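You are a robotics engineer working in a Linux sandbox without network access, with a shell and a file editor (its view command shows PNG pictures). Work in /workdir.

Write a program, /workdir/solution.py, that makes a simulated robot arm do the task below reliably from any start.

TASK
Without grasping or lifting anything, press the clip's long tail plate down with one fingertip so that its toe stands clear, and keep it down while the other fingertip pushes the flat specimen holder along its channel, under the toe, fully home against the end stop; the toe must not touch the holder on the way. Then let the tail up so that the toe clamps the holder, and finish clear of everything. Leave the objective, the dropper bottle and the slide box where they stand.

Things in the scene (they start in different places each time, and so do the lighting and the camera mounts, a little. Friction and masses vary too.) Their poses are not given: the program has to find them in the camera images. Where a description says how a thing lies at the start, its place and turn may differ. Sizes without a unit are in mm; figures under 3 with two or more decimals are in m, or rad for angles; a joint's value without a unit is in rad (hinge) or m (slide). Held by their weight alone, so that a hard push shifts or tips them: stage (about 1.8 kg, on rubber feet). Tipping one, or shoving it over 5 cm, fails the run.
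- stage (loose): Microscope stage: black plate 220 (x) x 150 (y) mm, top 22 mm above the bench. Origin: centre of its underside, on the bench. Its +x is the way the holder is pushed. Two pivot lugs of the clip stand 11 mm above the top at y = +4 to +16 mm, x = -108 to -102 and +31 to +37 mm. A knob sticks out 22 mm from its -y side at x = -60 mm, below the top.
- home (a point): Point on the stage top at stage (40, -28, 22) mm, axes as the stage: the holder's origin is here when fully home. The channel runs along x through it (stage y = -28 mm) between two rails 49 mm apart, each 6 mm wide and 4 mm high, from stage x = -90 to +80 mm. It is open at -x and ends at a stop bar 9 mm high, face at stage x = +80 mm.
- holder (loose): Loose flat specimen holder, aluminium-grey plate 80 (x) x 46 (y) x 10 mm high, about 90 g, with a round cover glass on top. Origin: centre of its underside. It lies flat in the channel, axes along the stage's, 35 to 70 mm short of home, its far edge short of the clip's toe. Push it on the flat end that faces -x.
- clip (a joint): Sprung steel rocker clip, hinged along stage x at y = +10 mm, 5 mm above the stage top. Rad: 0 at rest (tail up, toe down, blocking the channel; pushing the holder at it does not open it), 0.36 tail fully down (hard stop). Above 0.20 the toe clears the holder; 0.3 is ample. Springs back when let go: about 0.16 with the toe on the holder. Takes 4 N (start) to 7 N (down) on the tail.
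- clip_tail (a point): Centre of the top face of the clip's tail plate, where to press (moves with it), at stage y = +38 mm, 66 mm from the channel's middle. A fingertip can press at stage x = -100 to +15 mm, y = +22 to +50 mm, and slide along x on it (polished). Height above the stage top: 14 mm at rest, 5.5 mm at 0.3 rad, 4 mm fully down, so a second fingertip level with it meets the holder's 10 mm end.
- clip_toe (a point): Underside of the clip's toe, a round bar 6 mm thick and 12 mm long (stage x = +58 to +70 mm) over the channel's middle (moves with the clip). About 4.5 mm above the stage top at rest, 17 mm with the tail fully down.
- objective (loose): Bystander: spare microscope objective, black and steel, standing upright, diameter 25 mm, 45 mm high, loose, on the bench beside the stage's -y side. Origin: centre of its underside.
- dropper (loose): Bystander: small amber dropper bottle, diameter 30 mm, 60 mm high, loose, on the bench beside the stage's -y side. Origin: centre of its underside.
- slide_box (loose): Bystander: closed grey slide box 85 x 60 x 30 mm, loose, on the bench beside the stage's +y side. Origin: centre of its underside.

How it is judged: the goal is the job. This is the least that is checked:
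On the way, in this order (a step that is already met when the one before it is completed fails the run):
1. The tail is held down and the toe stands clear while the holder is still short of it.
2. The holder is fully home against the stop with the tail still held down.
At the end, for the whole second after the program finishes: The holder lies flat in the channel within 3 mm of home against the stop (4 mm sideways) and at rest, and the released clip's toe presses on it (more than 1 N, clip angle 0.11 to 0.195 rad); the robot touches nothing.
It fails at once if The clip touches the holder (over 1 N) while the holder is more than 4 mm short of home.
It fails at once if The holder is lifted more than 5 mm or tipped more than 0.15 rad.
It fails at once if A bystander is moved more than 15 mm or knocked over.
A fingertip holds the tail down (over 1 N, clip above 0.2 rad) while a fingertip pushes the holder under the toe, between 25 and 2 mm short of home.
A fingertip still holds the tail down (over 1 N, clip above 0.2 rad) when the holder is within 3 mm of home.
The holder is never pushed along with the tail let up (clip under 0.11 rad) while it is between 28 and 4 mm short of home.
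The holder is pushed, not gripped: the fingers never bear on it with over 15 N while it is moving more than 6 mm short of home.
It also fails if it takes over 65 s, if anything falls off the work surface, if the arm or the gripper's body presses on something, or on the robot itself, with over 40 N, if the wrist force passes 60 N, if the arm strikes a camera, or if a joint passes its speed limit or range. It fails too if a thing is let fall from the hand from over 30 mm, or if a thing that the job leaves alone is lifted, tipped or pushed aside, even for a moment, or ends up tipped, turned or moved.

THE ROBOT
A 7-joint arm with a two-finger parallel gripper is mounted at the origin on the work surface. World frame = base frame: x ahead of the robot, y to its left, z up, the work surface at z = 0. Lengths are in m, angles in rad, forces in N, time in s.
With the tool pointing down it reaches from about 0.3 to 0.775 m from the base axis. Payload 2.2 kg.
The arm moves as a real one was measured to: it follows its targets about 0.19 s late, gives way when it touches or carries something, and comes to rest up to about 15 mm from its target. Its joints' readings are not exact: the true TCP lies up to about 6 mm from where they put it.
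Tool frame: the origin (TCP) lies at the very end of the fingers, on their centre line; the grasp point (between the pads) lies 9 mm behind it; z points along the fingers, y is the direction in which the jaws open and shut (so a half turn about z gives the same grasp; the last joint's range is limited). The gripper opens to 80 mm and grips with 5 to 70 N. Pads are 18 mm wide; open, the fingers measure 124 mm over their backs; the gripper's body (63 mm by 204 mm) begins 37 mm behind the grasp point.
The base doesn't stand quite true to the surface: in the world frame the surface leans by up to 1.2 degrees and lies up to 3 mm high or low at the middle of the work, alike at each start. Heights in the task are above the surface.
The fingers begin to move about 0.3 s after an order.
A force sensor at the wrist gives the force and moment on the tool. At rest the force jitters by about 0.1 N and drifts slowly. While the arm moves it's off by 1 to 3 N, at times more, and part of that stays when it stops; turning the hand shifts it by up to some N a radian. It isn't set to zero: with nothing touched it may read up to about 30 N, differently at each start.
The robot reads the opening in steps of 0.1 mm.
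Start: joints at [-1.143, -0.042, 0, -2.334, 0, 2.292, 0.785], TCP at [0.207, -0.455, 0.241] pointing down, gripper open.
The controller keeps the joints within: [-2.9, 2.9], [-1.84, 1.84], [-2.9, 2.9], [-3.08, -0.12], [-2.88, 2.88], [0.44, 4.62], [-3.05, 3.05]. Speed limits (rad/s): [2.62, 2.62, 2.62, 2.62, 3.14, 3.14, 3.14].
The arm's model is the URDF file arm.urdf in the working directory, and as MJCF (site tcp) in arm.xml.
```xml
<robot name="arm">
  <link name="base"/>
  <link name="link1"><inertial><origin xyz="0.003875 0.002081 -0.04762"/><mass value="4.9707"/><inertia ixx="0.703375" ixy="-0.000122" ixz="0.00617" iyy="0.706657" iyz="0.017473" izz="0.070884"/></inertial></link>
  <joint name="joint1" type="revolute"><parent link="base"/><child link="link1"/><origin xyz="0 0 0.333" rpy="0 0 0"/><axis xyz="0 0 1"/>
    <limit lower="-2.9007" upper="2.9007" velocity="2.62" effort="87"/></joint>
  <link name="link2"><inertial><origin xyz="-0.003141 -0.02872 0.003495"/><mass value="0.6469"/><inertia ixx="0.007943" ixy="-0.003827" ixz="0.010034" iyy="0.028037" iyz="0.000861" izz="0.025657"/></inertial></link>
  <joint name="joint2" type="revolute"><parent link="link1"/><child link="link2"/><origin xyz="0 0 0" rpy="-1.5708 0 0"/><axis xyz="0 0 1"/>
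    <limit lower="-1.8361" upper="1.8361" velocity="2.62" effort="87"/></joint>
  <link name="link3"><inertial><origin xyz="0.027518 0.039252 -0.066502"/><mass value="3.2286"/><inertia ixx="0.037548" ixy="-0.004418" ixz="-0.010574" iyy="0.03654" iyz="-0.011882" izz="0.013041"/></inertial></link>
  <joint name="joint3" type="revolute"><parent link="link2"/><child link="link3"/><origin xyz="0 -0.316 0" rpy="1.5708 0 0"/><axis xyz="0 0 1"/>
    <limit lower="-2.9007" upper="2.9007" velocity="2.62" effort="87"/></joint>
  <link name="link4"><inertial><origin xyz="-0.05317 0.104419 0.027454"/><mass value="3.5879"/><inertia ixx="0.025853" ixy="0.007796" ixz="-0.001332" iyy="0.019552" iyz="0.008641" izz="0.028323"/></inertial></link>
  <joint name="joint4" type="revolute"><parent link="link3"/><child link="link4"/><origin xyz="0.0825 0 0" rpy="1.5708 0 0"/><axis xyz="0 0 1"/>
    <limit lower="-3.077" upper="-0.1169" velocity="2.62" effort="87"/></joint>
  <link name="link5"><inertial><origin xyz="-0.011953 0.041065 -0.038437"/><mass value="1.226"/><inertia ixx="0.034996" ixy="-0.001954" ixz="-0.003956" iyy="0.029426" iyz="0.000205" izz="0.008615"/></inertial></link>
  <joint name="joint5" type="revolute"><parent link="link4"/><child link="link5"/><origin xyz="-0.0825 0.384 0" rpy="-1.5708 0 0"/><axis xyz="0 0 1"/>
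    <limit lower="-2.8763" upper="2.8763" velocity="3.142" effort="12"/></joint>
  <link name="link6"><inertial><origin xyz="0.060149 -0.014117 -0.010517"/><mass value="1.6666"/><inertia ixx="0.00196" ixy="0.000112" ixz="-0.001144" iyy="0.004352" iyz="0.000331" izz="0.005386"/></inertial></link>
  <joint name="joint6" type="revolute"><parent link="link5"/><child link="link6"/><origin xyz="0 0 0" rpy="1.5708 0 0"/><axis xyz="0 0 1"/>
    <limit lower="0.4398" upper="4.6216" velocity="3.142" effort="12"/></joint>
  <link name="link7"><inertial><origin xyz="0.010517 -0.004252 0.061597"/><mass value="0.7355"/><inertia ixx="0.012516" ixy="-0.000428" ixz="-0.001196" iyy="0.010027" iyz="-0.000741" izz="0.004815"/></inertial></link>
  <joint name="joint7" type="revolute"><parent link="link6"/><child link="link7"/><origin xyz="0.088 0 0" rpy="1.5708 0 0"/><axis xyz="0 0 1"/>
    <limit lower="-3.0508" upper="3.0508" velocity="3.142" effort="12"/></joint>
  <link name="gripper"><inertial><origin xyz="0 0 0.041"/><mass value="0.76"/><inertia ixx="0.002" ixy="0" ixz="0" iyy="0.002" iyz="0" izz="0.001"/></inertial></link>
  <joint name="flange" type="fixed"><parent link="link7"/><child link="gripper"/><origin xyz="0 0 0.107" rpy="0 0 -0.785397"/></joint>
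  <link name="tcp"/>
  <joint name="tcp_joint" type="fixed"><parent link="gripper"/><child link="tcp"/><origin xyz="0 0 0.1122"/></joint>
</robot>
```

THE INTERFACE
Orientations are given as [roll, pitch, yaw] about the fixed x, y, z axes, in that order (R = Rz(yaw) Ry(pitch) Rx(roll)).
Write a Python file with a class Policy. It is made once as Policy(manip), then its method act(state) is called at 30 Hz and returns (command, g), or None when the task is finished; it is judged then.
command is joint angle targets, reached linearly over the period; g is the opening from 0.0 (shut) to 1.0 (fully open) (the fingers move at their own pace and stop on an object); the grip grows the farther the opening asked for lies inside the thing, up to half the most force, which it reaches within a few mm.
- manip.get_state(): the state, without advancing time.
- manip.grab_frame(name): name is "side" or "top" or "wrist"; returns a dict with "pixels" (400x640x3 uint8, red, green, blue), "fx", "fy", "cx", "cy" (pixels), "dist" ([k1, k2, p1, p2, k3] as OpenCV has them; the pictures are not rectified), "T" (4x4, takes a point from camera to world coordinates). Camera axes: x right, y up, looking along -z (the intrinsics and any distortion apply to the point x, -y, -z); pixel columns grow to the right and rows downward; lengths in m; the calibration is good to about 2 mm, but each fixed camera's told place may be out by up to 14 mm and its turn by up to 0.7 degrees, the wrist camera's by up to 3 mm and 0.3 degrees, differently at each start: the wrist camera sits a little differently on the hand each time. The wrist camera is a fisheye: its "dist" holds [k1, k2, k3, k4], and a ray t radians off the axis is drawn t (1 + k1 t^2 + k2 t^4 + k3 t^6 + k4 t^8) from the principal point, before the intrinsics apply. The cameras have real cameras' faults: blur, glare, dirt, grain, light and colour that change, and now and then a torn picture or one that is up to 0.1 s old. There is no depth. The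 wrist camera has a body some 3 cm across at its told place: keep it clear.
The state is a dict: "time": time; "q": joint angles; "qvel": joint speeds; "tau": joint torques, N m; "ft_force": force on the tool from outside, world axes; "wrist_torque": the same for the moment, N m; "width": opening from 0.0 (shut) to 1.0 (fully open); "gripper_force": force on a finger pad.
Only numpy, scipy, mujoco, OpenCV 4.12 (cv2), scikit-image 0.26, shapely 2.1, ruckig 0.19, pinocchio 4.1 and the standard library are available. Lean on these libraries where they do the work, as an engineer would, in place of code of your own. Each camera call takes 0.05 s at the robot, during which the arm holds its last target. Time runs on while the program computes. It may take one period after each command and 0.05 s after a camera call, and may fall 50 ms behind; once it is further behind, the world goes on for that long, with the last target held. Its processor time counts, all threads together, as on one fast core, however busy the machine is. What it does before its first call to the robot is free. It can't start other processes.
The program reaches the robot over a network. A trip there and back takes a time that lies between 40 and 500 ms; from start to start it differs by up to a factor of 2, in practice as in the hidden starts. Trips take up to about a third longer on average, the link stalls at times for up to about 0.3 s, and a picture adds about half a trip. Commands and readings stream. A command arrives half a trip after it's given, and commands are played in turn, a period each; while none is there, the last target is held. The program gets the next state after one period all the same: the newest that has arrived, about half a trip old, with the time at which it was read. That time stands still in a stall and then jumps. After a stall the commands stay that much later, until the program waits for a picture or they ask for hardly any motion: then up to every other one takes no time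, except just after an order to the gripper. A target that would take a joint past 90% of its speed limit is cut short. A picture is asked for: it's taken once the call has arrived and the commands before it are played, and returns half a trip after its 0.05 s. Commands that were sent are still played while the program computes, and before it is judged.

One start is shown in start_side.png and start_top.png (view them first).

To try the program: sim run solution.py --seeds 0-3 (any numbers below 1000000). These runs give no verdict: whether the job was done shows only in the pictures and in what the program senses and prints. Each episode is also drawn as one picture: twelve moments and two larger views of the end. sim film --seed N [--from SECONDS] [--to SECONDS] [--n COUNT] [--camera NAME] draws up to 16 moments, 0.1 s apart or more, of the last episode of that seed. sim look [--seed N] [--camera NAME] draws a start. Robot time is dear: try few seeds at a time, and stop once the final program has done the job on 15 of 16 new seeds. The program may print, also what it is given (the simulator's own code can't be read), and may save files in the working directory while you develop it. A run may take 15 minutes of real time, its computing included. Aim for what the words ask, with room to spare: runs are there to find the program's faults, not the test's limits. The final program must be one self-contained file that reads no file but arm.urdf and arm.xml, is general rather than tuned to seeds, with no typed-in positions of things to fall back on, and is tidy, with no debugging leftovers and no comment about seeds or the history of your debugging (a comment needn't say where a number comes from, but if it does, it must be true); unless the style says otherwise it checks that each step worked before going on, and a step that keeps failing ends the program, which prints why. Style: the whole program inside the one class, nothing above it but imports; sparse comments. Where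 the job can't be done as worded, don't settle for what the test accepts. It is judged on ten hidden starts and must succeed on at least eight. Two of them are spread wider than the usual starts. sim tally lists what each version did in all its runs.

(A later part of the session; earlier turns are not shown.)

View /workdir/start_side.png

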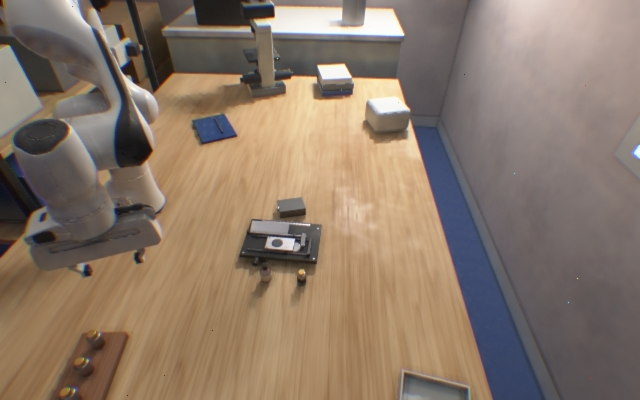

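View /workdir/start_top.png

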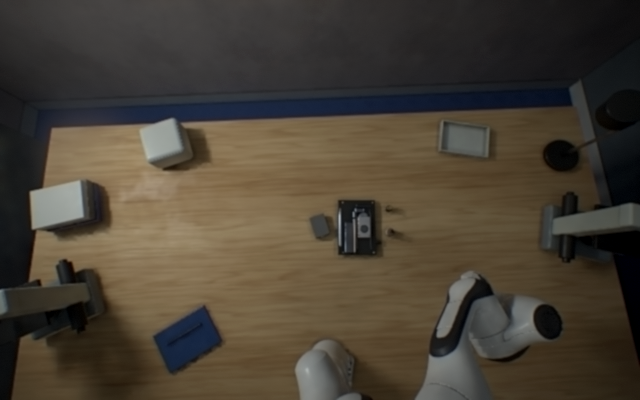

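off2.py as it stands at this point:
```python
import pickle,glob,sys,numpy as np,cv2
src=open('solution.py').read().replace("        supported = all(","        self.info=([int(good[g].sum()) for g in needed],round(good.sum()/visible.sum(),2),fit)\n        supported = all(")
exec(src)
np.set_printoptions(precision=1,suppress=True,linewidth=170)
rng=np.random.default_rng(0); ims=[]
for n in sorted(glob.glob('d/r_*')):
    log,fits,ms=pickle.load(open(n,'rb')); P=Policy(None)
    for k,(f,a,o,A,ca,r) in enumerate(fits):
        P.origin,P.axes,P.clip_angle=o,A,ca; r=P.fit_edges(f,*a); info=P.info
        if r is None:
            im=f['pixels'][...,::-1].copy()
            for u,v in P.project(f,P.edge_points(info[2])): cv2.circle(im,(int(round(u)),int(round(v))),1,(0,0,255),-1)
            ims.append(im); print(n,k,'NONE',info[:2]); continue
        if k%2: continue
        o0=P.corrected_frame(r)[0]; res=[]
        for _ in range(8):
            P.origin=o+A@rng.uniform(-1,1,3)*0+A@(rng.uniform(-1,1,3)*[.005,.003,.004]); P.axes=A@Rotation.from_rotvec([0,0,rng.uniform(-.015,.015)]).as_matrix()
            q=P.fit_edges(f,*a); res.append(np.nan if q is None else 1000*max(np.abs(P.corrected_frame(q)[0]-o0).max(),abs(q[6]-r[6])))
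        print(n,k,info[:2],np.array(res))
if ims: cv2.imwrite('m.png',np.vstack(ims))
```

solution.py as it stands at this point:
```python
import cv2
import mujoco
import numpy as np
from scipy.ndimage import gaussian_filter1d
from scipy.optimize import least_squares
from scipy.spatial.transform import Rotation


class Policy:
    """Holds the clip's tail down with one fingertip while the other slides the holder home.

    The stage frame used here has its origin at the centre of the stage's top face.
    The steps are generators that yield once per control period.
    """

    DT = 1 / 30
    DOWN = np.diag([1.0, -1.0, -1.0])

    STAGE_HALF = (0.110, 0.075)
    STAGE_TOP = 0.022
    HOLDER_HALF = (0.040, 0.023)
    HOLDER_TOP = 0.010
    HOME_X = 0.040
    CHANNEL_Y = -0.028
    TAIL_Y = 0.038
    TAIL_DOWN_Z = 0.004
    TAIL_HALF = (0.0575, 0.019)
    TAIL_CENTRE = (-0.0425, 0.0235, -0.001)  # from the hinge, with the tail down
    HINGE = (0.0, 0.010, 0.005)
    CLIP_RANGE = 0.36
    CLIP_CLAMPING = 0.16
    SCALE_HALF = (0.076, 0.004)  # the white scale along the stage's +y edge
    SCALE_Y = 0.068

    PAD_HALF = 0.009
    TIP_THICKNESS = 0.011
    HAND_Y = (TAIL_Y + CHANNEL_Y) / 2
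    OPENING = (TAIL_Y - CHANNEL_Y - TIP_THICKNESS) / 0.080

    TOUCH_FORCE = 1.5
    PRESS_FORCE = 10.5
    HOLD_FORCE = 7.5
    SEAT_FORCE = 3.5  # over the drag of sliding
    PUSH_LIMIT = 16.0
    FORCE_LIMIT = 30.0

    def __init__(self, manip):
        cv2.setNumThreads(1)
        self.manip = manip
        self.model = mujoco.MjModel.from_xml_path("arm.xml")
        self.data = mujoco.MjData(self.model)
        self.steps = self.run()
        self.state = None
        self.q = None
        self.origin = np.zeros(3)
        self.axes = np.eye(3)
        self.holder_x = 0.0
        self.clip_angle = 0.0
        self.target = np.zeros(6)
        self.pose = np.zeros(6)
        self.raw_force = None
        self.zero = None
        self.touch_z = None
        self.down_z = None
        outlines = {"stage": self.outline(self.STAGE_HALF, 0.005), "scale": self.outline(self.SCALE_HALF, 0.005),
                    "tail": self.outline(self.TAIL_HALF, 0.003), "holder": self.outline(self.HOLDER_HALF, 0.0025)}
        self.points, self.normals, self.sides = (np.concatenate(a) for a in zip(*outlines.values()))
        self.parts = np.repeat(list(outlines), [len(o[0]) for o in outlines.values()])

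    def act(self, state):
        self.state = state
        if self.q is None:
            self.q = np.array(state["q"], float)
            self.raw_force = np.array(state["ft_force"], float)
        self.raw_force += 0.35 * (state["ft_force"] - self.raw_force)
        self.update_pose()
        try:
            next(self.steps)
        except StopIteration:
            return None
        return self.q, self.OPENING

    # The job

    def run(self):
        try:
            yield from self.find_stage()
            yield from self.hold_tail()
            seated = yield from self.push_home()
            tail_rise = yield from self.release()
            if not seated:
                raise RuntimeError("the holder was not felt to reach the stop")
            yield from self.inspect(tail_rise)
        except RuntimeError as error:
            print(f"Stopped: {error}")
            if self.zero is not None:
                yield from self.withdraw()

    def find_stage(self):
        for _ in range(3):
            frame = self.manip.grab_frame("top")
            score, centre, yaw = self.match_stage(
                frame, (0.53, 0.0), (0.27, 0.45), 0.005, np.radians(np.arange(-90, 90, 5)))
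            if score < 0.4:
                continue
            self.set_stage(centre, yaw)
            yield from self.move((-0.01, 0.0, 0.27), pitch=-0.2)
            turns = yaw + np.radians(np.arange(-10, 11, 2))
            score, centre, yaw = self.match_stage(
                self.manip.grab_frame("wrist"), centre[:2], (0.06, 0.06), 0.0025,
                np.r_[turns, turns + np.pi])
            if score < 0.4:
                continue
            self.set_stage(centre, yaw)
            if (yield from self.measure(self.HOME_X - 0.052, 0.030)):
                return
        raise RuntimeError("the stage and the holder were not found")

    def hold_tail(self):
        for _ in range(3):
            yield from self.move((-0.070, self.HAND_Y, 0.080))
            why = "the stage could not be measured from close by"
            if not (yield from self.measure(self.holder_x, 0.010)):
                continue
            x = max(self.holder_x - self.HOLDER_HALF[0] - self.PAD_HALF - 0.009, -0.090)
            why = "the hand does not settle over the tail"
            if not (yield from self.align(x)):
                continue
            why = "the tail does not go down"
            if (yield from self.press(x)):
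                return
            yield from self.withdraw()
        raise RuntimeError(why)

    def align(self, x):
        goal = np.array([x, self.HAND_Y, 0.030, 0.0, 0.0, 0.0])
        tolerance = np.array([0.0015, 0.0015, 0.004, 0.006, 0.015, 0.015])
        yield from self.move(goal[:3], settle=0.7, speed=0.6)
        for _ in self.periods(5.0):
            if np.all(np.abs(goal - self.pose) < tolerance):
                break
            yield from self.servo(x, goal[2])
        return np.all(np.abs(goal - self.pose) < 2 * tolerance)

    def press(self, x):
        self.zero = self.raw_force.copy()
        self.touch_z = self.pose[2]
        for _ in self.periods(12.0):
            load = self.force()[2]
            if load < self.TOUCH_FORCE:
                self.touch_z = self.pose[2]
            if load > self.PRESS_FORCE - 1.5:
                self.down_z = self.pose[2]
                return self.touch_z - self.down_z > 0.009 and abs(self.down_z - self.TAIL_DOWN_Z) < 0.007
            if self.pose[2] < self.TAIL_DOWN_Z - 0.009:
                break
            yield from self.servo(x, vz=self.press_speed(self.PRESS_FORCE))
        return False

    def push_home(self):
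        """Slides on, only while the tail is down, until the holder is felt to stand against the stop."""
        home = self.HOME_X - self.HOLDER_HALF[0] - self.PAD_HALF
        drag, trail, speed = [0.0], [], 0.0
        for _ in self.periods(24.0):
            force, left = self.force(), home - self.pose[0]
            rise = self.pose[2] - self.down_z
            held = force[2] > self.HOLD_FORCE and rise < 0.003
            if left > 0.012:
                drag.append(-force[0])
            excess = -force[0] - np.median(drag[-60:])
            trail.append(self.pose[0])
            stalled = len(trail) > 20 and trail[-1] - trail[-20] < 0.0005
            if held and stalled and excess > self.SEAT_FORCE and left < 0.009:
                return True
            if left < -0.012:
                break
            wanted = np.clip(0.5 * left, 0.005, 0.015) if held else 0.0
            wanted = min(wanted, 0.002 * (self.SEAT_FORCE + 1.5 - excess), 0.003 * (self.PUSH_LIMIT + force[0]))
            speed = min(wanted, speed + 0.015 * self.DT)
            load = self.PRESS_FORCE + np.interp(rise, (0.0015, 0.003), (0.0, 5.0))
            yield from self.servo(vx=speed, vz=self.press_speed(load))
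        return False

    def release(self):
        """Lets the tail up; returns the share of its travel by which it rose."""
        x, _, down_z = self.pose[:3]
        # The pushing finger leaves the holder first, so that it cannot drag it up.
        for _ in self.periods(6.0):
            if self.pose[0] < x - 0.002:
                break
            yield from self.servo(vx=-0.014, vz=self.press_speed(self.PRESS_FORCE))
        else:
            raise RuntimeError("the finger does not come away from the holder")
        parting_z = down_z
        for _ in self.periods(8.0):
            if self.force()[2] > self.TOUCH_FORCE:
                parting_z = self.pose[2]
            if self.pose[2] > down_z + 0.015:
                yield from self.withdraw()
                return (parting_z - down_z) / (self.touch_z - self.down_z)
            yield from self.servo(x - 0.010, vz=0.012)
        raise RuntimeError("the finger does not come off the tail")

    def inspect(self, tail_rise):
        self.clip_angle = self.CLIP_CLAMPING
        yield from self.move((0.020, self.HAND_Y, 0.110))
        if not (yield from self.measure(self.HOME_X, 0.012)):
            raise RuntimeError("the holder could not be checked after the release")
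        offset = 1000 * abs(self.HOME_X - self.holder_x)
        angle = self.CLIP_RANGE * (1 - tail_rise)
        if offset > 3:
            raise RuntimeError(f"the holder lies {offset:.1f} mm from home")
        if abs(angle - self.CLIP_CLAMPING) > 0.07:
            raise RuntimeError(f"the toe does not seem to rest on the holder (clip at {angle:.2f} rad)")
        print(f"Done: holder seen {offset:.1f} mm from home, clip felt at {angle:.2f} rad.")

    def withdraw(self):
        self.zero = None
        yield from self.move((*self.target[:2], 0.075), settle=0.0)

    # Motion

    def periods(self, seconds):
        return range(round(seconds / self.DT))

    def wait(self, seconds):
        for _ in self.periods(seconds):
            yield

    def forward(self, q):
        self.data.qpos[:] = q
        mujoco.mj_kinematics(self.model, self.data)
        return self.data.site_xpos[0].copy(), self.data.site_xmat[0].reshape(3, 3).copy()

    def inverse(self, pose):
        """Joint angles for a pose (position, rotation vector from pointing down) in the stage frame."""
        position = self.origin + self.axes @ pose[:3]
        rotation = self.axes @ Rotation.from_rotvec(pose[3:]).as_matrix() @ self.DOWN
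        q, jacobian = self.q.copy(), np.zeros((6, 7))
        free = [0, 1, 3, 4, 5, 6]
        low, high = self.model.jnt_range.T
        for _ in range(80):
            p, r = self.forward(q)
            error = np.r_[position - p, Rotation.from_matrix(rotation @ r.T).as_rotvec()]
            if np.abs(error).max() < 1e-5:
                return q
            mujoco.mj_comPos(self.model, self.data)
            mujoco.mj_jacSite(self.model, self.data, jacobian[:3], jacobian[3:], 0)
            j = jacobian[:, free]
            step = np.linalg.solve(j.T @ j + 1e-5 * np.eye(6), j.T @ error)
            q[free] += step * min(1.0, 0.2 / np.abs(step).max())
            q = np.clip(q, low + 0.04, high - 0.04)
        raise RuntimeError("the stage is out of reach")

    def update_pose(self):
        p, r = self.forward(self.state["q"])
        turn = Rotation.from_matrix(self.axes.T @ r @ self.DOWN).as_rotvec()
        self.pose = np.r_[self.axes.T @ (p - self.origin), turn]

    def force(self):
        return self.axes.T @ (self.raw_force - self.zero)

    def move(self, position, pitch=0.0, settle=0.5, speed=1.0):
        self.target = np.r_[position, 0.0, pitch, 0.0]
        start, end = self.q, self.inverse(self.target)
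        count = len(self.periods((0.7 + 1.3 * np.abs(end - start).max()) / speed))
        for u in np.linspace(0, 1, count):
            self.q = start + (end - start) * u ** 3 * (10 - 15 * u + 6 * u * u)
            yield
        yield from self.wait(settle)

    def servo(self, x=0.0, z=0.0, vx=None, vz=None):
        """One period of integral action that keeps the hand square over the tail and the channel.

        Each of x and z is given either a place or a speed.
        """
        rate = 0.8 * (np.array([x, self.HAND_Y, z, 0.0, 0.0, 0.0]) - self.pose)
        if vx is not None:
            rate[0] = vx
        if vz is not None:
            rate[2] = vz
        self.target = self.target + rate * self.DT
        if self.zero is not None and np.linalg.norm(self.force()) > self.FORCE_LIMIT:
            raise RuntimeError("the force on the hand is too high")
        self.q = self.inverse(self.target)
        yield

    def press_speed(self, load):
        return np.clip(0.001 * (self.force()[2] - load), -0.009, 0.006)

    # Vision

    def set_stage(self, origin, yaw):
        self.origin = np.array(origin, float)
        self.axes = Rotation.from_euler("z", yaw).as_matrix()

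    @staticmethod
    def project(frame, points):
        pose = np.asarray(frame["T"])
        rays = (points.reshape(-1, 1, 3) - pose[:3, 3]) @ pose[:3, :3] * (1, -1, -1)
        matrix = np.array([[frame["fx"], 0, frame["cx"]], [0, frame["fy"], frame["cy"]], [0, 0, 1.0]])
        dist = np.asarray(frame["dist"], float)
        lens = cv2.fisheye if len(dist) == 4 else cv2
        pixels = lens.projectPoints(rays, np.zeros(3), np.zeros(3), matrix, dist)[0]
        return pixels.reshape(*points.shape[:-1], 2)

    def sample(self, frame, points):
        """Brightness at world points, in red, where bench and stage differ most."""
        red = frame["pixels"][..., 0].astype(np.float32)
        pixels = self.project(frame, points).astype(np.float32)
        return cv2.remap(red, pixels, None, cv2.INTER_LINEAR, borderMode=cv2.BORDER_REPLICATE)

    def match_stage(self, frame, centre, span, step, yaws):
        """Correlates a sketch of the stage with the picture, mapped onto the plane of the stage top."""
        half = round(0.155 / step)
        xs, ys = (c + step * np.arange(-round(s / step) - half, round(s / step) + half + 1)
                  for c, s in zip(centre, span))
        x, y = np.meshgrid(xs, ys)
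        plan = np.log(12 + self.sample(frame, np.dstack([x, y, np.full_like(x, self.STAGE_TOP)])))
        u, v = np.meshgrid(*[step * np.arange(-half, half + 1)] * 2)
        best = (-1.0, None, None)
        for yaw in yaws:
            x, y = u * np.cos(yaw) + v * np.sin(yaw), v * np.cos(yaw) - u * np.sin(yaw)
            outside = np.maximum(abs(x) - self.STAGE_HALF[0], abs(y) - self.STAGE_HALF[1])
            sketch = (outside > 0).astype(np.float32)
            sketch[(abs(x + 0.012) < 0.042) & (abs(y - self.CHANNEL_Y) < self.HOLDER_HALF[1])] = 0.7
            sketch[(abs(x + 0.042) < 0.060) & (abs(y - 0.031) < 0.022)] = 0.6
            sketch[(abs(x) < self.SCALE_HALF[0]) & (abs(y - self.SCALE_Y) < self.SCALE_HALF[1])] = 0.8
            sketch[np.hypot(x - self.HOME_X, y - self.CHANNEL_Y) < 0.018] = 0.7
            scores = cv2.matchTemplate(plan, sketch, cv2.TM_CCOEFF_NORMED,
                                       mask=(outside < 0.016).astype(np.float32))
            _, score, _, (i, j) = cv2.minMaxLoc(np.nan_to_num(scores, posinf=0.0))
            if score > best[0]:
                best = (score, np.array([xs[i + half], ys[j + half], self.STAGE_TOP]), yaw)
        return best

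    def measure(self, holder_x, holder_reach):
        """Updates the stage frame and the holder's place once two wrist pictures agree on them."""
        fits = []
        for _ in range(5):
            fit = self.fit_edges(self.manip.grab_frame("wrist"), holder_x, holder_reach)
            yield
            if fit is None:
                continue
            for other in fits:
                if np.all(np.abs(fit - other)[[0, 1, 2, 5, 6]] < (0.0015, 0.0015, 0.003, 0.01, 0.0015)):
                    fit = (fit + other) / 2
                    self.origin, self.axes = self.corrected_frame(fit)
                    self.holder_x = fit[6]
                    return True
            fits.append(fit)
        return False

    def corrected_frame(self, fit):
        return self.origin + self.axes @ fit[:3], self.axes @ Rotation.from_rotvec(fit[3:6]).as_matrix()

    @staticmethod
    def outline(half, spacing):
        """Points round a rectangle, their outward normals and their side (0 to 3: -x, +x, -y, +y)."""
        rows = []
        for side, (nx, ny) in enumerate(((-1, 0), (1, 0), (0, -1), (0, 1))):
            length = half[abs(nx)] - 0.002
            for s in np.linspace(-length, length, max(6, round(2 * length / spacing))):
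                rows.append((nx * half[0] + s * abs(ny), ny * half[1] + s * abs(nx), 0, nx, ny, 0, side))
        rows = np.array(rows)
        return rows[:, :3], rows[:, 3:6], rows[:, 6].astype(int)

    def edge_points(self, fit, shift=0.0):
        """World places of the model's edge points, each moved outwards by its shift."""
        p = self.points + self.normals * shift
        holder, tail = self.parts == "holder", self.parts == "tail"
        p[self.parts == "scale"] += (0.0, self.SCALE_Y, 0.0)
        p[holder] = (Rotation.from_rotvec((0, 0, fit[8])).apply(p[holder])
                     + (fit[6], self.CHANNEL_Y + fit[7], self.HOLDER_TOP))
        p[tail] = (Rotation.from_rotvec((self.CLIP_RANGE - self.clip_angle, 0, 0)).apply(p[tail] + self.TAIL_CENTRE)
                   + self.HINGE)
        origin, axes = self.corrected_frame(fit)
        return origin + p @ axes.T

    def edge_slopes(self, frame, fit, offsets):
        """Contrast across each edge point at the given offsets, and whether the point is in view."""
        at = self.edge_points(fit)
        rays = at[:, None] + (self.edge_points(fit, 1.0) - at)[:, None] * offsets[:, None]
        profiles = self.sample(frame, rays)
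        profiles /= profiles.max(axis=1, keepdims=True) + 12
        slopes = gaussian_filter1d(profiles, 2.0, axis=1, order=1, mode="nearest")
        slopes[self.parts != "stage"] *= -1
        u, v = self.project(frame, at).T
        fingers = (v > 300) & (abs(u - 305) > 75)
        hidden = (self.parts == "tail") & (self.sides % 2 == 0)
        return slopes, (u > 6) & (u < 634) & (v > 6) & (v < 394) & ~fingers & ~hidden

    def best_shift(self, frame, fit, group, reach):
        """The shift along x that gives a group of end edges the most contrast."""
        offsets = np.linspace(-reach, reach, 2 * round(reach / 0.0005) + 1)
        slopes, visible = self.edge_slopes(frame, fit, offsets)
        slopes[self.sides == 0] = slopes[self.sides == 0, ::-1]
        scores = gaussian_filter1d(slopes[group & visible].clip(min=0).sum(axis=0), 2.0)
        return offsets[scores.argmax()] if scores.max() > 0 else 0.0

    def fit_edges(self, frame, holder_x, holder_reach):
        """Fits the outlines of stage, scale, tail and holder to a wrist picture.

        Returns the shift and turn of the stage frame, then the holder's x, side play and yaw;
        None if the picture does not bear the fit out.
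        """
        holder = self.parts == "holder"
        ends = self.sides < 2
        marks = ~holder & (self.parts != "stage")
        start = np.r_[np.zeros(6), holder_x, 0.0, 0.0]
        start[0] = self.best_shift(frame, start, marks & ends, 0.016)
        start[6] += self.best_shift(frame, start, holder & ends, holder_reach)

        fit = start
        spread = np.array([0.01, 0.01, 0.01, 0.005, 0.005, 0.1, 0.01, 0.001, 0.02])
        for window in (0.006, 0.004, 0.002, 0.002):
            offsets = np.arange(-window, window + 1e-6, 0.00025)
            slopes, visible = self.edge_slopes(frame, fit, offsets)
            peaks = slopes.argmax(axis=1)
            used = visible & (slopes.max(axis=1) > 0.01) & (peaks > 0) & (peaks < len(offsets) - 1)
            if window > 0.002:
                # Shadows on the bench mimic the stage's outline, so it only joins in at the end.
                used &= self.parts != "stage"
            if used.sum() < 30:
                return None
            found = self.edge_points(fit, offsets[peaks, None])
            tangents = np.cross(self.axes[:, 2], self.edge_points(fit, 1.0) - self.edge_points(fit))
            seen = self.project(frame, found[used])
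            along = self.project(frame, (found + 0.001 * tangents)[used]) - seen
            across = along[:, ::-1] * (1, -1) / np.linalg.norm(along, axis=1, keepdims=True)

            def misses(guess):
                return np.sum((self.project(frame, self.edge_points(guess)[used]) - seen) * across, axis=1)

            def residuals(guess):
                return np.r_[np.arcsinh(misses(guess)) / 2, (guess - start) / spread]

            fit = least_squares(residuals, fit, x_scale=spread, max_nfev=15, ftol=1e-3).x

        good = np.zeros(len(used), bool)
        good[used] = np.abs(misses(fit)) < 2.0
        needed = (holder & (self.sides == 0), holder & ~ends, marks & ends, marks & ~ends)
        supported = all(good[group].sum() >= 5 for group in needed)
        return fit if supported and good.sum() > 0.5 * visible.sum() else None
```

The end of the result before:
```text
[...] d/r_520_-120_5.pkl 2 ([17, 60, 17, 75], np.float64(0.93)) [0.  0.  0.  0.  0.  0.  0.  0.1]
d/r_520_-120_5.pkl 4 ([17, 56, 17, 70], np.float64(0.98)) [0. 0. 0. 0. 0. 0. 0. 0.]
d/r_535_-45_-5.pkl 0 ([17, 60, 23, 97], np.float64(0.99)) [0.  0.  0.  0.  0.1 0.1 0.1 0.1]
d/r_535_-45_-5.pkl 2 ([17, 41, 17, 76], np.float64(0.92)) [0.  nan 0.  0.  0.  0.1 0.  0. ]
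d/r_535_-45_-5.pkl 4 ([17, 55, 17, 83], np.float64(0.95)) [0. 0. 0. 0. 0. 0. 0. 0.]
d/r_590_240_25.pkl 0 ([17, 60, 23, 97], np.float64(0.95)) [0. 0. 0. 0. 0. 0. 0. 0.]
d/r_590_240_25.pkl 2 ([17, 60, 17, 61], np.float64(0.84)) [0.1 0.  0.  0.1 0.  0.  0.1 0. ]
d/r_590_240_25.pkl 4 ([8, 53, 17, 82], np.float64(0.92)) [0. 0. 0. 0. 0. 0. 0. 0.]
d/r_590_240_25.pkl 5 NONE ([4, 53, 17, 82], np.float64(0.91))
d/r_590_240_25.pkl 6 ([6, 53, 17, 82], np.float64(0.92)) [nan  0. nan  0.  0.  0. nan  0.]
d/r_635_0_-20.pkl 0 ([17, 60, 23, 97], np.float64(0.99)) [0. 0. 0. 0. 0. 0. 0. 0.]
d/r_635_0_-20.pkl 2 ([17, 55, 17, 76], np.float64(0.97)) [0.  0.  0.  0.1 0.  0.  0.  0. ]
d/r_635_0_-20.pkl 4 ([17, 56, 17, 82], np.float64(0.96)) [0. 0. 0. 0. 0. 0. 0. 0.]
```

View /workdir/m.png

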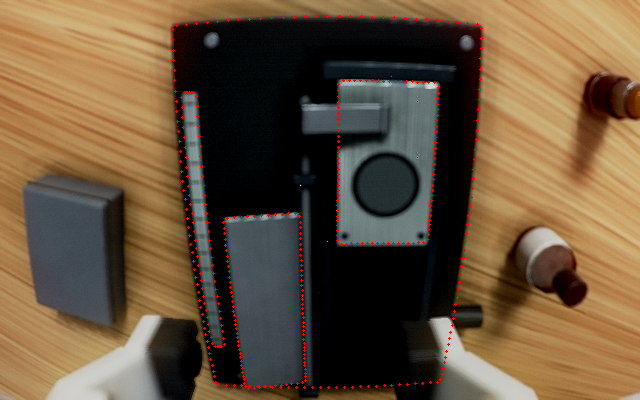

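```bash
cd /workdir; python - <<'E'
s=open('solution.py').read()
a=s.index('    def find_stage(');b=s.index('    def hold_tail(')
s=s[:a]+'''    def find_stage(self):
        for _ in range(4):
            score, centre, yaw = self.match_stage(
                self.manip.grab_frame("top"), (0.53, 0.0), (0.27, 0.45), 0.005,
                np.radians(np.arange(-90, 90, 5)))
            if score > self.MIN_MATCH:
                break
            yield from self.wait(0.3)
        else:
            raise RuntimeError("the top camera does not show the stage")
        self.set_stage(centre, yaw)
        for _ in range(3):
            yield from self.move((-0.01, 0.0, 0.27), pitch=-0.2)
            turns = yaw + np.radians(np.arange(-10, 11, 2))
            score, centre, turn = self.match_stage(
                self.manip.grab_frame("wrist"), self.origin[:2], (0.06, 0.06), 0.0025,
                np.r_[turns, turns + np.pi])
            if score > self.MIN_MATCH:
                yaw = turn
                self.set_stage(centre, yaw)
                if (yield from self.measure(self.HOME_X - 0.052, 0.030)):
                    return
        raise RuntimeError("the wrist camera does not show the stage and the holder")

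'''+s[b:]
s=s.replace("    FORCE_LIMIT = 30.0\n","    FORCE_LIMIT = 30.0\n\n    MIN_MATCH = 0.45\n")
s=s.replace('''            if window > 0.002:
''','''            # The holder's far end shows its side face and glints, so the pushed end alone sets its x.
            used &= ~(holder & (self.sides == 1))
            if window > 0.002:
''')
s=s.replace("self.HAND_Y, 0.030, 0.0","self.HAND_Y, 0.033, 0.0").replace("self.TAIL_DOWN_Z) < 0.007","self.TAIL_DOWN_Z) < 0.009")
s=s.replace("self.PAD_HALF - 0.009, -0.090)","self.PAD_HALF - 0.009, -0.088)")
open('solution.py','w').write(s)
E
python off2.py; cat solution.py
```

```text
d/r_500_-145_-20.pkl 0 ([17, 60, 23, 97], np.float64(0.95)) [0.2 0.1 0.  0.2 0.1 0.1 0.1 0. ]
d/r_500_-145_-20.pkl 2 ([17, 52, 17, 75], np.float64(0.95)) [0.1 0.  0.1 0.1 1.9 0.1 0.1 0. ]
d/r_500_-145_-20.pkl 4 ([17, 36, 17, 80], np.float64(0.84)) [0.  0.  0.1 0.  0.1 0.  0.  0. ]
d/r_520_-120_5.pkl 0 ([17, 60, 23, 97], np.float64(0.94)) [0.  0.  0.1 0.  0.  0.  0.  0. ]
d/r_520_-120_5.pkl 2 ([17, 60, 17, 75], np.float64(0.89)) [0. 0. 0. 0. 0. 0. 0. 0.]
d/r_520_-120_5.pkl 4 ([17, 54, 17, 71], np.float64(0.91)) [0.  0.  0.  0.1 0.  0.1 0.  0.1]
d/r_535_-45_-5.pkl 0 ([17, 60, 23, 97], np.float64(0.94)) [0.  0.  0.  0.  0.  0.1 0.  0.1]
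d/r_535_-45_-5.pkl 2 ([17, 41, 17, 76], np.float64(0.92)) [0.  nan 0.  0.  0.  0.1 0.  0. ]
d/r_535_-45_-5.pkl 4 ([17, 55, 17, 83], np.float64(0.9)) [0.1 0.  0.  0.  0.  0.  0.  0. ]
d/r_590_240_25.pkl 0 ([17, 60, 23, 97], np.float64(0.87)) [0. 0. 0. 0. 0. 0. 0. 0.]
d/r_590_240_25.pkl 2 ([17, 60, 17, 61], np.float64(0.86)) [0. 0. 0. 0. 0. 0. 0. 0.]
d/r_590_240_25.pkl 4 ([17, 53, 17, 83], np.float64(0.89)) [0. 0. 0. 0. 0. 0. 0. 0.]
d/r_590_240_25.pkl 6 ([17, 55, 17, 83], np.float64(0.91)) [0. 0. 0. 0. 0. 0. 0. 0.]
d/r_635_0_-20.pkl 0 ([17, 60, 23, 97], np.float64(0.94)) [0.  0.  0.  0.  0.  0.  0.  0.1]
d/r_635_0_-20.pkl 2 ([17, 55, 17, 76], np.float64(0.97)) [0.  0.  0.  0.1 0.  0.  0.  0. ]
d/r_635_0_-20.pkl 4 ([17, 55, 17, 82], np.float64(0.9)) [0.  0.  0.  0.1 0.  0.  0.  0. ]
import cv2
import mujoco
import numpy as np
from scipy.ndimage import gaussian_filter1d
from scipy.optimize import least_squares
from scipy.spatial.transform import Rotation


class Policy:
    """Holds the clip's tail down with one fingertip while the other slides the holder home.

    The stage frame used here has its origin at the centre of the stage's top face.
    The steps are generators that yield once per control period.
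    """

    DT = 1 / 30
    DOWN = np.diag([1.0, -1.0, -1.0])

    STAGE_HALF = (0.110, 0.075)
    STAGE_TOP = 0.022
    HOLDER_HALF = (0.040, 0.023)
    HOLDER_TOP = 0.010
    HOME_X = 0.040
    CHANNEL_Y = -0.028
    TAIL_Y = 0.038
    TAIL_DOWN_Z = 0.004
    TAIL_HALF = (0.0575, 0.019)
    TAIL_CENTRE = (-0.0425, 0.0235, -0.001)  # from the hinge, with the tail down
    HINGE = (0.0, 0.010, 0.005)
    CLIP_RANGE = 0.36
    CLIP_CLAMPING = 0.16
    SCALE_HALF = (0.076, 0.004)  # the white scale along the stage's +y edge
    SCALE_Y = 0.068

    PAD_HALF = 0.009
    TIP_THICKNESS = 0.011
    HAND_Y = (TAIL_Y + CHANNEL_Y) / 2
    OPENING = (TAIL_Y - CHANNEL_Y - TIP_THICKNESS) / 0.080

    TOUCH_FORCE = 1.5
    PRESS_FORCE = 10.5
    HOLD_FORCE = 7.5
    SEAT_FORCE = 3.5  # over the drag of sliding
    PUSH_LIMIT = 16.0
    FORCE_LIMIT = 30.0

    MIN_MATCH = 0.45

    def __init__(self, manip):
        cv2.setNumThreads(1)
        self.manip = manip
        self.model = mujoco.MjModel.from_xml_path("arm.xml")
        self.data = mujoco.MjData(self.model)
        self.steps = self.run()
        self.state = None
        self.q = None
        self.origin = np.zeros(3)
        self.axes = np.eye(3)
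        self.holder_x = 0.0
        self.clip_angle = 0.0
        self.target = np.zeros(6)
        self.pose = np.zeros(6)
        self.raw_force = None
        self.zero = None
        self.touch_z = None
        self.down_z = None
        outlines = {"stage": self.outline(self.STAGE_HALF, 0.005), "scale": self.outline(self.SCALE_HALF, 0.005),
                    "tail": self.outline(self.TAIL_HALF, 0.003), "holder": self.outline(self.HOLDER_HALF, 0.0025)}
        self.points, self.normals, self.sides = (np.concatenate(a) for a in zip(*outlines.values()))
        self.parts = np.repeat(list(outlines), [len(o[0]) for o in outlines.values()])

    def act(self, state):
        self.state = state
        if self.q is None:
            self.q = np.array(state["q"], float)
            self.raw_force = np.array(state["ft_force"], float)
        self.raw_force += 0.35 * (state["ft_force"] - self.raw_force)
        self.update_pose()
        try:
            next(self.steps)
        except StopIteration:
            return None
        return self.q, self.OPENING

    # The job

    def run(self):
        try:
            yield from self.find_stage()
            yield from self.hold_tail()
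            seated = yield from self.push_home()
            tail_rise = yield from self.release()
            if not seated:
                raise RuntimeError("the holder was not felt to reach the stop")
            yield from self.inspect(tail_rise)
        except RuntimeError as error:
            print(f"Stopped: {error}")
            if self.zero is not None:
                yield from self.withdraw()

    def find_stage(self):
        for _ in range(4):
            score, centre, yaw = self.match_stage(
                self.manip.grab_frame("top"), (0.53, 0.0), (0.27, 0.45), 0.005,
                np.radians(np.arange(-90, 90, 5)))
            if score > self.MIN_MATCH:
                break
            yield from self.wait(0.3)
        else:
            raise RuntimeError("the top camera does not show the stage")
        self.set_stage(centre, yaw)
        for _ in range(3):
            yield from self.move((-0.01, 0.0, 0.27), pitch=-0.2)
            turns = yaw + np.radians(np.arange(-10, 11, 2))
            score, centre, turn = self.match_stage(
                self.manip.grab_frame("wrist"), self.origin[:2], (0.06, 0.06), 0.0025,
                np.r_[turns, turns + np.pi])
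            if score > self.MIN_MATCH:
                yaw = turn
                self.set_stage(centre, yaw)
                if (yield from self.measure(self.HOME_X - 0.052, 0.030)):
                    return
        raise RuntimeError("the wrist camera does not show the stage and the holder")

    def hold_tail(self):
        for _ in range(3):
            yield from self.move((-0.070, self.HAND_Y, 0.080))
            why = "the stage could not be measured from close by"
            if not (yield from self.measure(self.holder_x, 0.010)):
                continue
            x = max(self.holder_x - self.HOLDER_HALF[0] - self.PAD_HALF - 0.009, -0.088)
            why = "the hand does not settle over the tail"
            if not (yield from self.align(x)):
                continue
            why = "the tail does not go down"
            if (yield from self.press(x)):
                return
            yield from self.withdraw()
        raise RuntimeError(why)

    def align(self, x):
        goal = np.array([x, self.HAND_Y, 0.033, 0.0, 0.0, 0.0])
        tolerance = np.array([0.0015, 0.0015, 0.004, 0.006, 0.015, 0.015])
        yield from self.move(goal[:3], settle=0.7, speed=0.6)
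        for _ in self.periods(5.0):
            if np.all(np.abs(goal - self.pose) < tolerance):
                break
            yield from self.servo(x, goal[2])
        return np.all(np.abs(goal - self.pose) < 2 * tolerance)

    def press(self, x):
        self.zero = self.raw_force.copy()
        self.touch_z = self.pose[2]
        for _ in self.periods(12.0):
            load = self.force()[2]
            if load < self.TOUCH_FORCE:
                self.touch_z = self.pose[2]
            if load > self.PRESS_FORCE - 1.5:
                self.down_z = self.pose[2]
                return self.touch_z - self.down_z > 0.009 and abs(self.down_z - self.TAIL_DOWN_Z) < 0.009
            if self.pose[2] < self.TAIL_DOWN_Z - 0.009:
                break
            yield from self.servo(x, vz=self.press_speed(self.PRESS_FORCE))
        return False

    def push_home(self):
        """Slides on, only while the tail is down, until the holder is felt to stand against the stop."""
        home = self.HOME_X - self.HOLDER_HALF[0] - self.PAD_HALF
        drag, trail, speed = [0.0], [], 0.0
        for _ in self.periods(24.0):
            force, left = self.force(), home - self.pose[0]
            rise = self.pose[2] - self.down_z
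            held = force[2] > self.HOLD_FORCE and rise < 0.003
            if left > 0.012:
                drag.append(-force[0])
            excess = -force[0] - np.median(drag[-60:])
            trail.append(self.pose[0])
            stalled = len(trail) > 20 and trail[-1] - trail[-20] < 0.0005
            if held and stalled and excess > self.SEAT_FORCE and left < 0.009:
                return True
            if left < -0.012:
                break
            wanted = np.clip(0.5 * left, 0.005, 0.015) if held else 0.0
            wanted = min(wanted, 0.002 * (self.SEAT_FORCE + 1.5 - excess), 0.003 * (self.PUSH_LIMIT + force[0]))
            speed = min(wanted, speed + 0.015 * self.DT)
            load = self.PRESS_FORCE + np.interp(rise, (0.0015, 0.003), (0.0, 5.0))
            yield from self.servo(vx=speed, vz=self.press_speed(load))
        return False

    def release(self):
        """Lets the tail up; returns the share of its travel by which it rose."""
        x, _, down_z = self.pose[:3]
        # The pushing finger leaves the holder first, so that it cannot drag it up.
        for _ in self.periods(6.0):
            if self.pose[0] < x - 0.002:
                break
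            yield from self.servo(vx=-0.014, vz=self.press_speed(self.PRESS_FORCE))
        else:
            raise RuntimeError("the finger does not come away from the holder")
        parting_z = down_z
        for _ in self.periods(8.0):
            if self.force()[2] > self.TOUCH_FORCE:
                parting_z = self.pose[2]
            if self.pose[2] > down_z + 0.015:
                yield from self.withdraw()
                return (parting_z - down_z) / (self.touch_z - self.down_z)
            yield from self.servo(x - 0.010, vz=0.012)
        raise RuntimeError("the finger does not come off the tail")

    def inspect(self, tail_rise):
        self.clip_angle = self.CLIP_CLAMPING
        yield from self.move((0.020, self.HAND_Y, 0.110))
        if not (yield from self.measure(self.HOME_X, 0.012)):
            raise RuntimeError("the holder could not be checked after the release")
        offset = 1000 * abs(self.HOME_X - self.holder_x)
        angle = self.CLIP_RANGE * (1 - tail_rise)
        if offset > 3:
            raise RuntimeError(f"the holder lies {offset:.1f} mm from home")
        if abs(angle - self.CLIP_CLAMPING) > 0.07:
            raise RuntimeError(f"the toe does not seem to rest on the holder (clip at {angle:.2f} rad)")
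        print(f"Done: holder seen {offset:.1f} mm from home, clip felt at {angle:.2f} rad.")

    def withdraw(self):
        self.zero = None
        yield from self.move((*self.target[:2], 0.075), settle=0.0)

    # Motion

    def periods(self, seconds):
        return range(round(seconds / self.DT))

    def wait(self, seconds):
        for _ in self.periods(seconds):
            yield

    def forward(self, q):
        self.data.qpos[:] = q
        mujoco.mj_kinematics(self.model, self.data)
        return self.data.site_xpos[0].copy(), self.data.site_xmat[0].reshape(3, 3).copy()

    def inverse(self, pose):
        """Joint angles for a pose (position, rotation vector from pointing down) in the stage frame."""
        position = self.origin + self.axes @ pose[:3]
        rotation = self.axes @ Rotation.from_rotvec(pose[3:]).as_matrix() @ self.DOWN
        q, jacobian = self.q.copy(), np.zeros((6, 7))
        free = [0, 1, 3, 4, 5, 6]
        low, high = self.model.jnt_range.T
        for _ in range(80):
            p, r = self.forward(q)
            error = np.r_[position - p, Rotation.from_matrix(rotation @ r.T).as_rotvec()]
            if np.abs(error).max() < 1e-5:
                return q
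            mujoco.mj_comPos(self.model, self.data)
            mujoco.mj_jacSite(self.model, self.data, jacobian[:3], jacobian[3:], 0)
            j = jacobian[:, free]
            step = np.linalg.solve(j.T @ j + 1e-5 * np.eye(6), j.T @ error)
            q[free] += step * min(1.0, 0.2 / np.abs(step).max())
            q = np.clip(q, low + 0.04, high - 0.04)
        raise RuntimeError("the stage is out of reach")

    def update_pose(self):
        p, r = self.forward(self.state["q"])
        turn = Rotation.from_matrix(self.axes.T @ r @ self.DOWN).as_rotvec()
        self.pose = np.r_[self.axes.T @ (p - self.origin), turn]

    def force(self):
        return self.axes.T @ (self.raw_force - self.zero)

    def move(self, position, pitch=0.0, settle=0.5, speed=1.0):
        self.target = np.r_[position, 0.0, pitch, 0.0]
        start, end = self.q, self.inverse(self.target)
        count = len(self.periods((0.7 + 1.3 * np.abs(end - start).max()) / speed))
        for u in np.linspace(0, 1, count):
            self.q = start + (end - start) * u ** 3 * (10 - 15 * u + 6 * u * u)
            yield
        yield from self.wait(settle)

    def servo(self, x=0.0, z=0.0, vx=None, vz=None):
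        """One period of integral action that keeps the hand square over the tail and the channel.

        Each of x and z is given either a place or a speed.
        """
        rate = 0.8 * (np.array([x, self.HAND_Y, z, 0.0, 0.0, 0.0]) - self.pose)
        if vx is not None:
            rate[0] = vx
        if vz is not None:
            rate[2] = vz
        self.target = self.target + rate * self.DT
        if self.zero is not None and np.linalg.norm(self.force()) > self.FORCE_LIMIT:
            raise RuntimeError("the force on the hand is too high")
        self.q = self.inverse(self.target)
        yield

    def press_speed(self, load):
        return np.clip(0.001 * (self.force()[2] - load), -0.009, 0.006)

    # Vision

    def set_stage(self, origin, yaw):
        self.origin = np.array(origin, float)
        self.axes = Rotation.from_euler("z", yaw).as_matrix()

    @staticmethod
    def project(frame, points):
        pose = np.asarray(frame["T"])
        rays = (points.reshape(-1, 1, 3) - pose[:3, 3]) @ pose[:3, :3] * (1, -1, -1)
        matrix = np.array([[frame["fx"], 0, frame["cx"]], [0, frame["fy"], frame["cy"]], [0, 0, 1.0]])
        dist = np.asarray(frame["dist"], float)
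        lens = cv2.fisheye if len(dist) == 4 else cv2
        pixels = lens.projectPoints(rays, np.zeros(3), np.zeros(3), matrix, dist)[0]
        return pixels.reshape(*points.shape[:-1], 2)

    def sample(self, frame, points):
        """Brightness at world points, in red, where bench and stage differ most."""
        red = frame["pixels"][..., 0].astype(np.float32)
        pixels = self.project(frame, points).astype(np.float32)
        return cv2.remap(red, pixels, None, cv2.INTER_LINEAR, borderMode=cv2.BORDER_REPLICATE)

    def match_stage(self, frame, centre, span, step, yaws):
        """Correlates a sketch of the stage with the picture, mapped onto the plane of the stage top."""
        half = round(0.155 / step)
        xs, ys = (c + step * np.arange(-round(s / step) - half, round(s / step) + half + 1)
                  for c, s in zip(centre, span))
        x, y = np.meshgrid(xs, ys)
        plan = np.log(12 + self.sample(frame, np.dstack([x, y, np.full_like(x, self.STAGE_TOP)])))
        u, v = np.meshgrid(*[step * np.arange(-half, half + 1)] * 2)
        best = (-1.0, None, None)
        for yaw in yaws:
            x, y = u * np.cos(yaw) + v * np.sin(yaw), v * np.cos(yaw) - u * np.sin(yaw)
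            outside = np.maximum(abs(x) - self.STAGE_HALF[0], abs(y) - self.STAGE_HALF[1])
            sketch = (outside > 0).astype(np.float32)
            sketch[(abs(x + 0.012) < 0.042) & (abs(y - self.CHANNEL_Y) < self.HOLDER_HALF[1])] = 0.7
            sketch[(abs(x + 0.042) < 0.060) & (abs(y - 0.031) < 0.022)] = 0.6
            sketch[(abs(x) < self.SCALE_HALF[0]) & (abs(y - self.SCALE_Y) < self.SCALE_HALF[1])] = 0.8
            sketch[np.hypot(x - self.HOME_X, y - self.CHANNEL_Y) < 0.018] = 0.7
            scores = cv2.matchTemplate(plan, sketch, cv2.TM_CCOEFF_NORMED,
                                       mask=(outside < 0.016).astype(np.float32))
            _, score, _, (i, j) = cv2.minMaxLoc(np.nan_to_num(scores, posinf=0.0))
            if score > best[0]:
                best = (score, np.array([xs[i + half], ys[j + half], self.STAGE_TOP]), yaw)
        return best

    def measure(self, holder_x, holder_reach):
        """Updates the stage frame and the holder's place once two wrist pictures agree on them."""
        fits = []
        for _ in range(5):
            fit = self.fit_edges(self.manip.grab_frame("wrist"), holder_x, holder_reach)
            yield
            if fit is None:
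                continue
            for other in fits:
                if np.all(np.abs(fit - other)[[0, 1, 2, 5, 6]] < (0.0015, 0.0015, 0.003, 0.01, 0.0015)):
                    fit = (fit + other) / 2
                    self.origin, self.axes = self.corrected_frame(fit)
                    self.holder_x = fit[6]
                    return True
            fits.append(fit)
        return False

    def corrected_frame(self, fit):
        return self.origin + self.axes @ fit[:3], self.axes @ Rotation.from_rotvec(fit[3:6]).as_matrix()

    @staticmethod
    def outline(half, spacing):
        """Points round a rectangle, their outward normals and their side (0 to 3: -x, +x, -y, +y)."""
        rows = []
        for side, (nx, ny) in enumerate(((-1, 0), (1, 0), (0, -1), (0, 1))):
            length = half[abs(nx)] - 0.002
            for s in np.linspace(-length, length, max(6, round(2 * length / spacing))):
                rows.append((nx * half[0] + s * abs(ny), ny * half[1] + s * abs(nx), 0, nx, ny, 0, side))
        rows = np.array(rows)
        return rows[:, :3], rows[:, 3:6], rows[:, 6].astype(int)

    def edge_points(self, fit, shift=0.0):
        """World places of the model's edge points, each moved outwards by its shift."""
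        p = self.points + self.normals * shift
        holder, tail = self.parts == "holder", self.parts == "tail"
        p[self.parts == "scale"] += (0.0, self.SCALE_Y, 0.0)
        p[holder] = (Rotation.from_rotvec((0, 0, fit[8])).apply(p[holder])
                     + (fit[6], self.CHANNEL_Y + fit[7], self.HOLDER_TOP))
        p[tail] = (Rotation.from_rotvec((self.CLIP_RANGE - self.clip_angle, 0, 0)).apply(p[tail] + self.TAIL_CENTRE)
                   + self.HINGE)
        origin, axes = self.corrected_frame(fit)
        return origin + p @ axes.T

    def edge_slopes(self, frame, fit, offsets):
        """Contrast across each edge point at the given offsets, and whether the point is in view."""
        at = self.edge_points(fit)
        rays = at[:, None] + (self.edge_points(fit, 1.0) - at)[:, None] * offsets[:, None]
        profiles = self.sample(frame, rays)
        profiles /= profiles.max(axis=1, keepdims=True) + 12
        slopes = gaussian_filter1d(profiles, 2.0, axis=1, order=1, mode="nearest")
        slopes[self.parts != "stage"] *= -1
        u, v = self.project(frame, at).T
        fingers = (v > 300) & (abs(u - 305) > 75)
        hidden = (self.parts == "tail") & (self.sides % 2 == 0)
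        return slopes, (u > 6) & (u < 634) & (v > 6) & (v < 394) & ~fingers & ~hidden

    def best_shift(self, frame, fit, group, reach):
        """The shift along x that gives a group of end edges the most contrast."""
        offsets = np.linspace(-reach, reach, 2 * round(reach / 0.0005) + 1)
        slopes, visible = self.edge_slopes(frame, fit, offsets)
        slopes[self.sides == 0] = slopes[self.sides == 0, ::-1]
        scores = gaussian_filter1d(slopes[group & visible].clip(min=0).sum(axis=0), 2.0)
        return offsets[scores.argmax()] if scores.max() > 0 else 0.0

    def fit_edges(self, frame, holder_x, holder_reach):
        """Fits the outlines of stage, scale, tail and holder to a wrist picture.

        Returns the shift and turn of the stage frame, then the holder's x, side play and yaw;
        None if the picture does not bear the fit out.
        """
        holder = self.parts == "holder"
        ends = self.sides < 2
        marks = ~holder & (self.parts != "stage")
        start = np.r_[np.zeros(6), holder_x, 0.0, 0.0]
        start[0] = self.best_shift(frame, start, marks & ends, 0.016)
        start[6] += self.best_shift(frame, start, holder & ends, holder_reach)

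        fit = start
        spread = np.array([0.01, 0.01, 0.01, 0.005, 0.005, 0.1, 0.01, 0.001, 0.02])
        for window in (0.006, 0.004, 0.002, 0.002):
            offsets = np.arange(-window, window + 1e-6, 0.00025)
            slopes, visible = self.edge_slopes(frame, fit, offsets)
            peaks = slopes.argmax(axis=1)
            used = visible & (slopes.max(axis=1) > 0.01) & (peaks > 0) & (peaks < len(offsets) - 1)
            # The holder's far end shows its side face and glints, so the pushed end alone sets its x.
            used &= ~(holder & (self.sides == 1))
            if window > 0.002:
                # Shadows on the bench mimic the stage's outline, so it only joins in at the end.
                used &= self.parts != "stage"
            if used.sum() < 30:
                return None
            found = self.edge_points(fit, offsets[peaks, None])
            tangents = np.cross(self.axes[:, 2], self.edge_points(fit, 1.0) - self.edge_points(fit))
            seen = self.project(frame, found[used])
            along = self.project(frame, (found + 0.001 * tangents)[used]) - seen
            across = along[:, ::-1] * (1, -1) / np.linalg.norm(along, axis=1, keepdims=True)

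            def misses(guess):
                return np.sum((self.project(frame, self.edge_points(guess)[used]) - seen) * across, axis=1)

            def residuals(guess):
                return np.r_[np.arcsinh(misses(guess)) / 2, (guess - start) / spread]

            fit = least_squares(residuals, fit, x_scale=spread, max_nfev=15, ftol=1e-3).x

        good = np.zeros(len(used), bool)
        good[used] = np.abs(misses(fit)) < 2.0
        needed = (holder & (self.sides == 0), holder & ~ends, marks & ends, marks & ~ends)
        supported = all(good[group].sum() >= 5 for group in needed)
        return fit if supported and good.sum() > 0.5 * visible.sum() else None
```

```bash
cd /workdir; python - <<'E'
s=open('solution.py').read()
s=s.replace('"""The shift along x that gives a group of end edges the most contrast."""','"""The shift across a group of parallel edges that gives them the most contrast."""')
s=s.replace("        slopes[self.sides == 0] = slopes[self.sides == 0, ::-1]\n","        backward = self.sides % 2 == 0\n        slopes[backward] = slopes[backward, ::-1]\n")
s=s.replace("        start[0] = self.best","        start[1] = self.best_shift(frame, start, (marks | holder) & ~ends, 0.012)\n        start[0] = self.best")
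s=s.replace('''        outlines = {"stage": self.outline(self.STAGE_HALF, 0.005), "scale": self.outline(self.SCALE_HALF, 0.005),
                    "tail": self.outline(self.TAIL_HALF, 0.003), "holder": self.outline(self.HOLDER_HALF, 0.0025)}''','''        outlines = {
            "stage": self.outline(self.STAGE_HALF, 0.005),
            "scale": self.outline(self.SCALE_HALF, 0.005),
            "tail": self.outline(self.TAIL_HALF, 0.003),
            "holder": self.outline(self.HOLDER_HALF, 0.0025),
        }''')
s=s.replace('''        p[tail] = (Rotation.from_rotvec((self.CLIP_RANGE - self.clip_angle, 0, 0)).apply(p[tail] + self.TAIL_CENTRE)
                   + self.HINGE)''','''        slope = Rotation.from_rotvec((self.CLIP_RANGE - self.clip_angle, 0, 0))
        p[tail] = slope.apply(p[tail] + self.TAIL_CENTRE) + self.HINGE''')
open('solution.py','w').write(s)
E
sed -i 's/\[.005,.003,.004\]/[.007,.007,.005]/' off2.py; python off2.py
python - <<'E'
import numpy as np
from solution import Policy
P=Policy(None)
for r in (.38,.42,.5,.65,.70,.74,.77):
  bad=[]
  for b in (-.6,0,.6):
    for yaw in (-.9,-.4,0,.4,.9):
        P.q=np.array([-1.143,-.042,0,-2.334,0,2.292,.785]); P.set_stage((r*np.cos(b),r*np.sin(b),.022),yaw)
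        for k,p in enumerate([(-.01,0,.27,0,-.2,0),(-.07,.005,.08,0,0,0),(-.09,.005,-.01,0,0,0),(.012,.005,-.01,0,0,0),(.02,.005,.11,0,0,0)]):
            try: P.q=P.inverse(np.array(p))
            except RuntimeError: bad.append((b,yaw,k)); break
  print(r,bad)
E
```

```text
d/r_500_-145_-20.pkl 0 ([17, 60, 23, 97], np.float64(0.95)) [0.1 0.1 0.  0.2 0.1 0.1 0.1 0.1]
d/r_500_-145_-20.pkl 2 ([17, 51, 17, 75], np.float64(0.95)) [0. 0. 0. 0. 0. 0. 0. 0.]
d/r_500_-145_-20.pkl 4 ([17, 35, 17, 80], np.float64(0.83)) [0. 0. 0. 0. 0. 0. 0. 0.]
d/r_520_-120_5.pkl 0 ([17, 60, 23, 97], np.float64(0.94)) [0.  0.  0.  0.1 0.  0.  0.  0. ]
d/r_520_-120_5.pkl 2 ([17, 60, 17, 75], np.float64(0.9)) [0. 0. 0. 0. 0. 0. 0. 0.]
d/r_520_-120_5.pkl 4 ([17, 56, 17, 71], np.float64(0.92)) [0.1 0.  0.  0.  0.  0.  0.  0.1]
d/r_535_-45_-5.pkl 0 ([17, 60, 23, 97], np.float64(0.94)) [0.  0.1 0.1 0.  0.1 0.  0.  0. ]
d/r_535_-45_-5.pkl 2 ([17, 41, 17, 76], np.float64(0.93)) [0.  0.  0.  0.  0.  0.1 0.  0. ]
d/r_535_-45_-5.pkl 4 ([17, 55, 17, 83], np.float64(0.89)) [0.1 0.  0.  0.1 0.  0.  0.1 0. ]
d/r_590_240_25.pkl 0 ([17, 60, 23, 97], np.float64(0.87)) [0.1 0.  0.  0.1 0.  0.  0.  0. ]
d/r_590_240_25.pkl 2 ([17, 60, 17, 61], np.float64(0.86)) [0.  0.1 0.  0.1 0.1 0.  0.1 0.1]
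d/r_590_240_25.pkl 4 ([17, 53, 17, 83], np.float64(0.89)) [0. 0. 0. 0. 0. 0. 0. 0.]
d/r_590_240_25.pkl 6 ([17, 55, 17, 83], np.float64(0.91)) [0. 0. 0. 0. 0. 0. 0. 0.]
d/r_635_0_-20.pkl 0 ([17, 60, 23, 97], np.float64(0.94)) [0.  0.  0.  0.  0.  0.  0.1 0.1]
d/r_635_0_-20.pkl 2 ([17, 55, 17, 76], np.float64(0.97)) [0.  0.  0.1 0.1 0.1 0.  0.  0. ]
d/r_635_0_-20.pkl 4 ([17, 55, 17, 82], np.float64(0.9)) [0. 0. 0. 0. 0. 0. 0. 0.]
0.38 []
0.42 []
0.5 []
0.65 []
0.7 []
0.74 []
0.77 []
```

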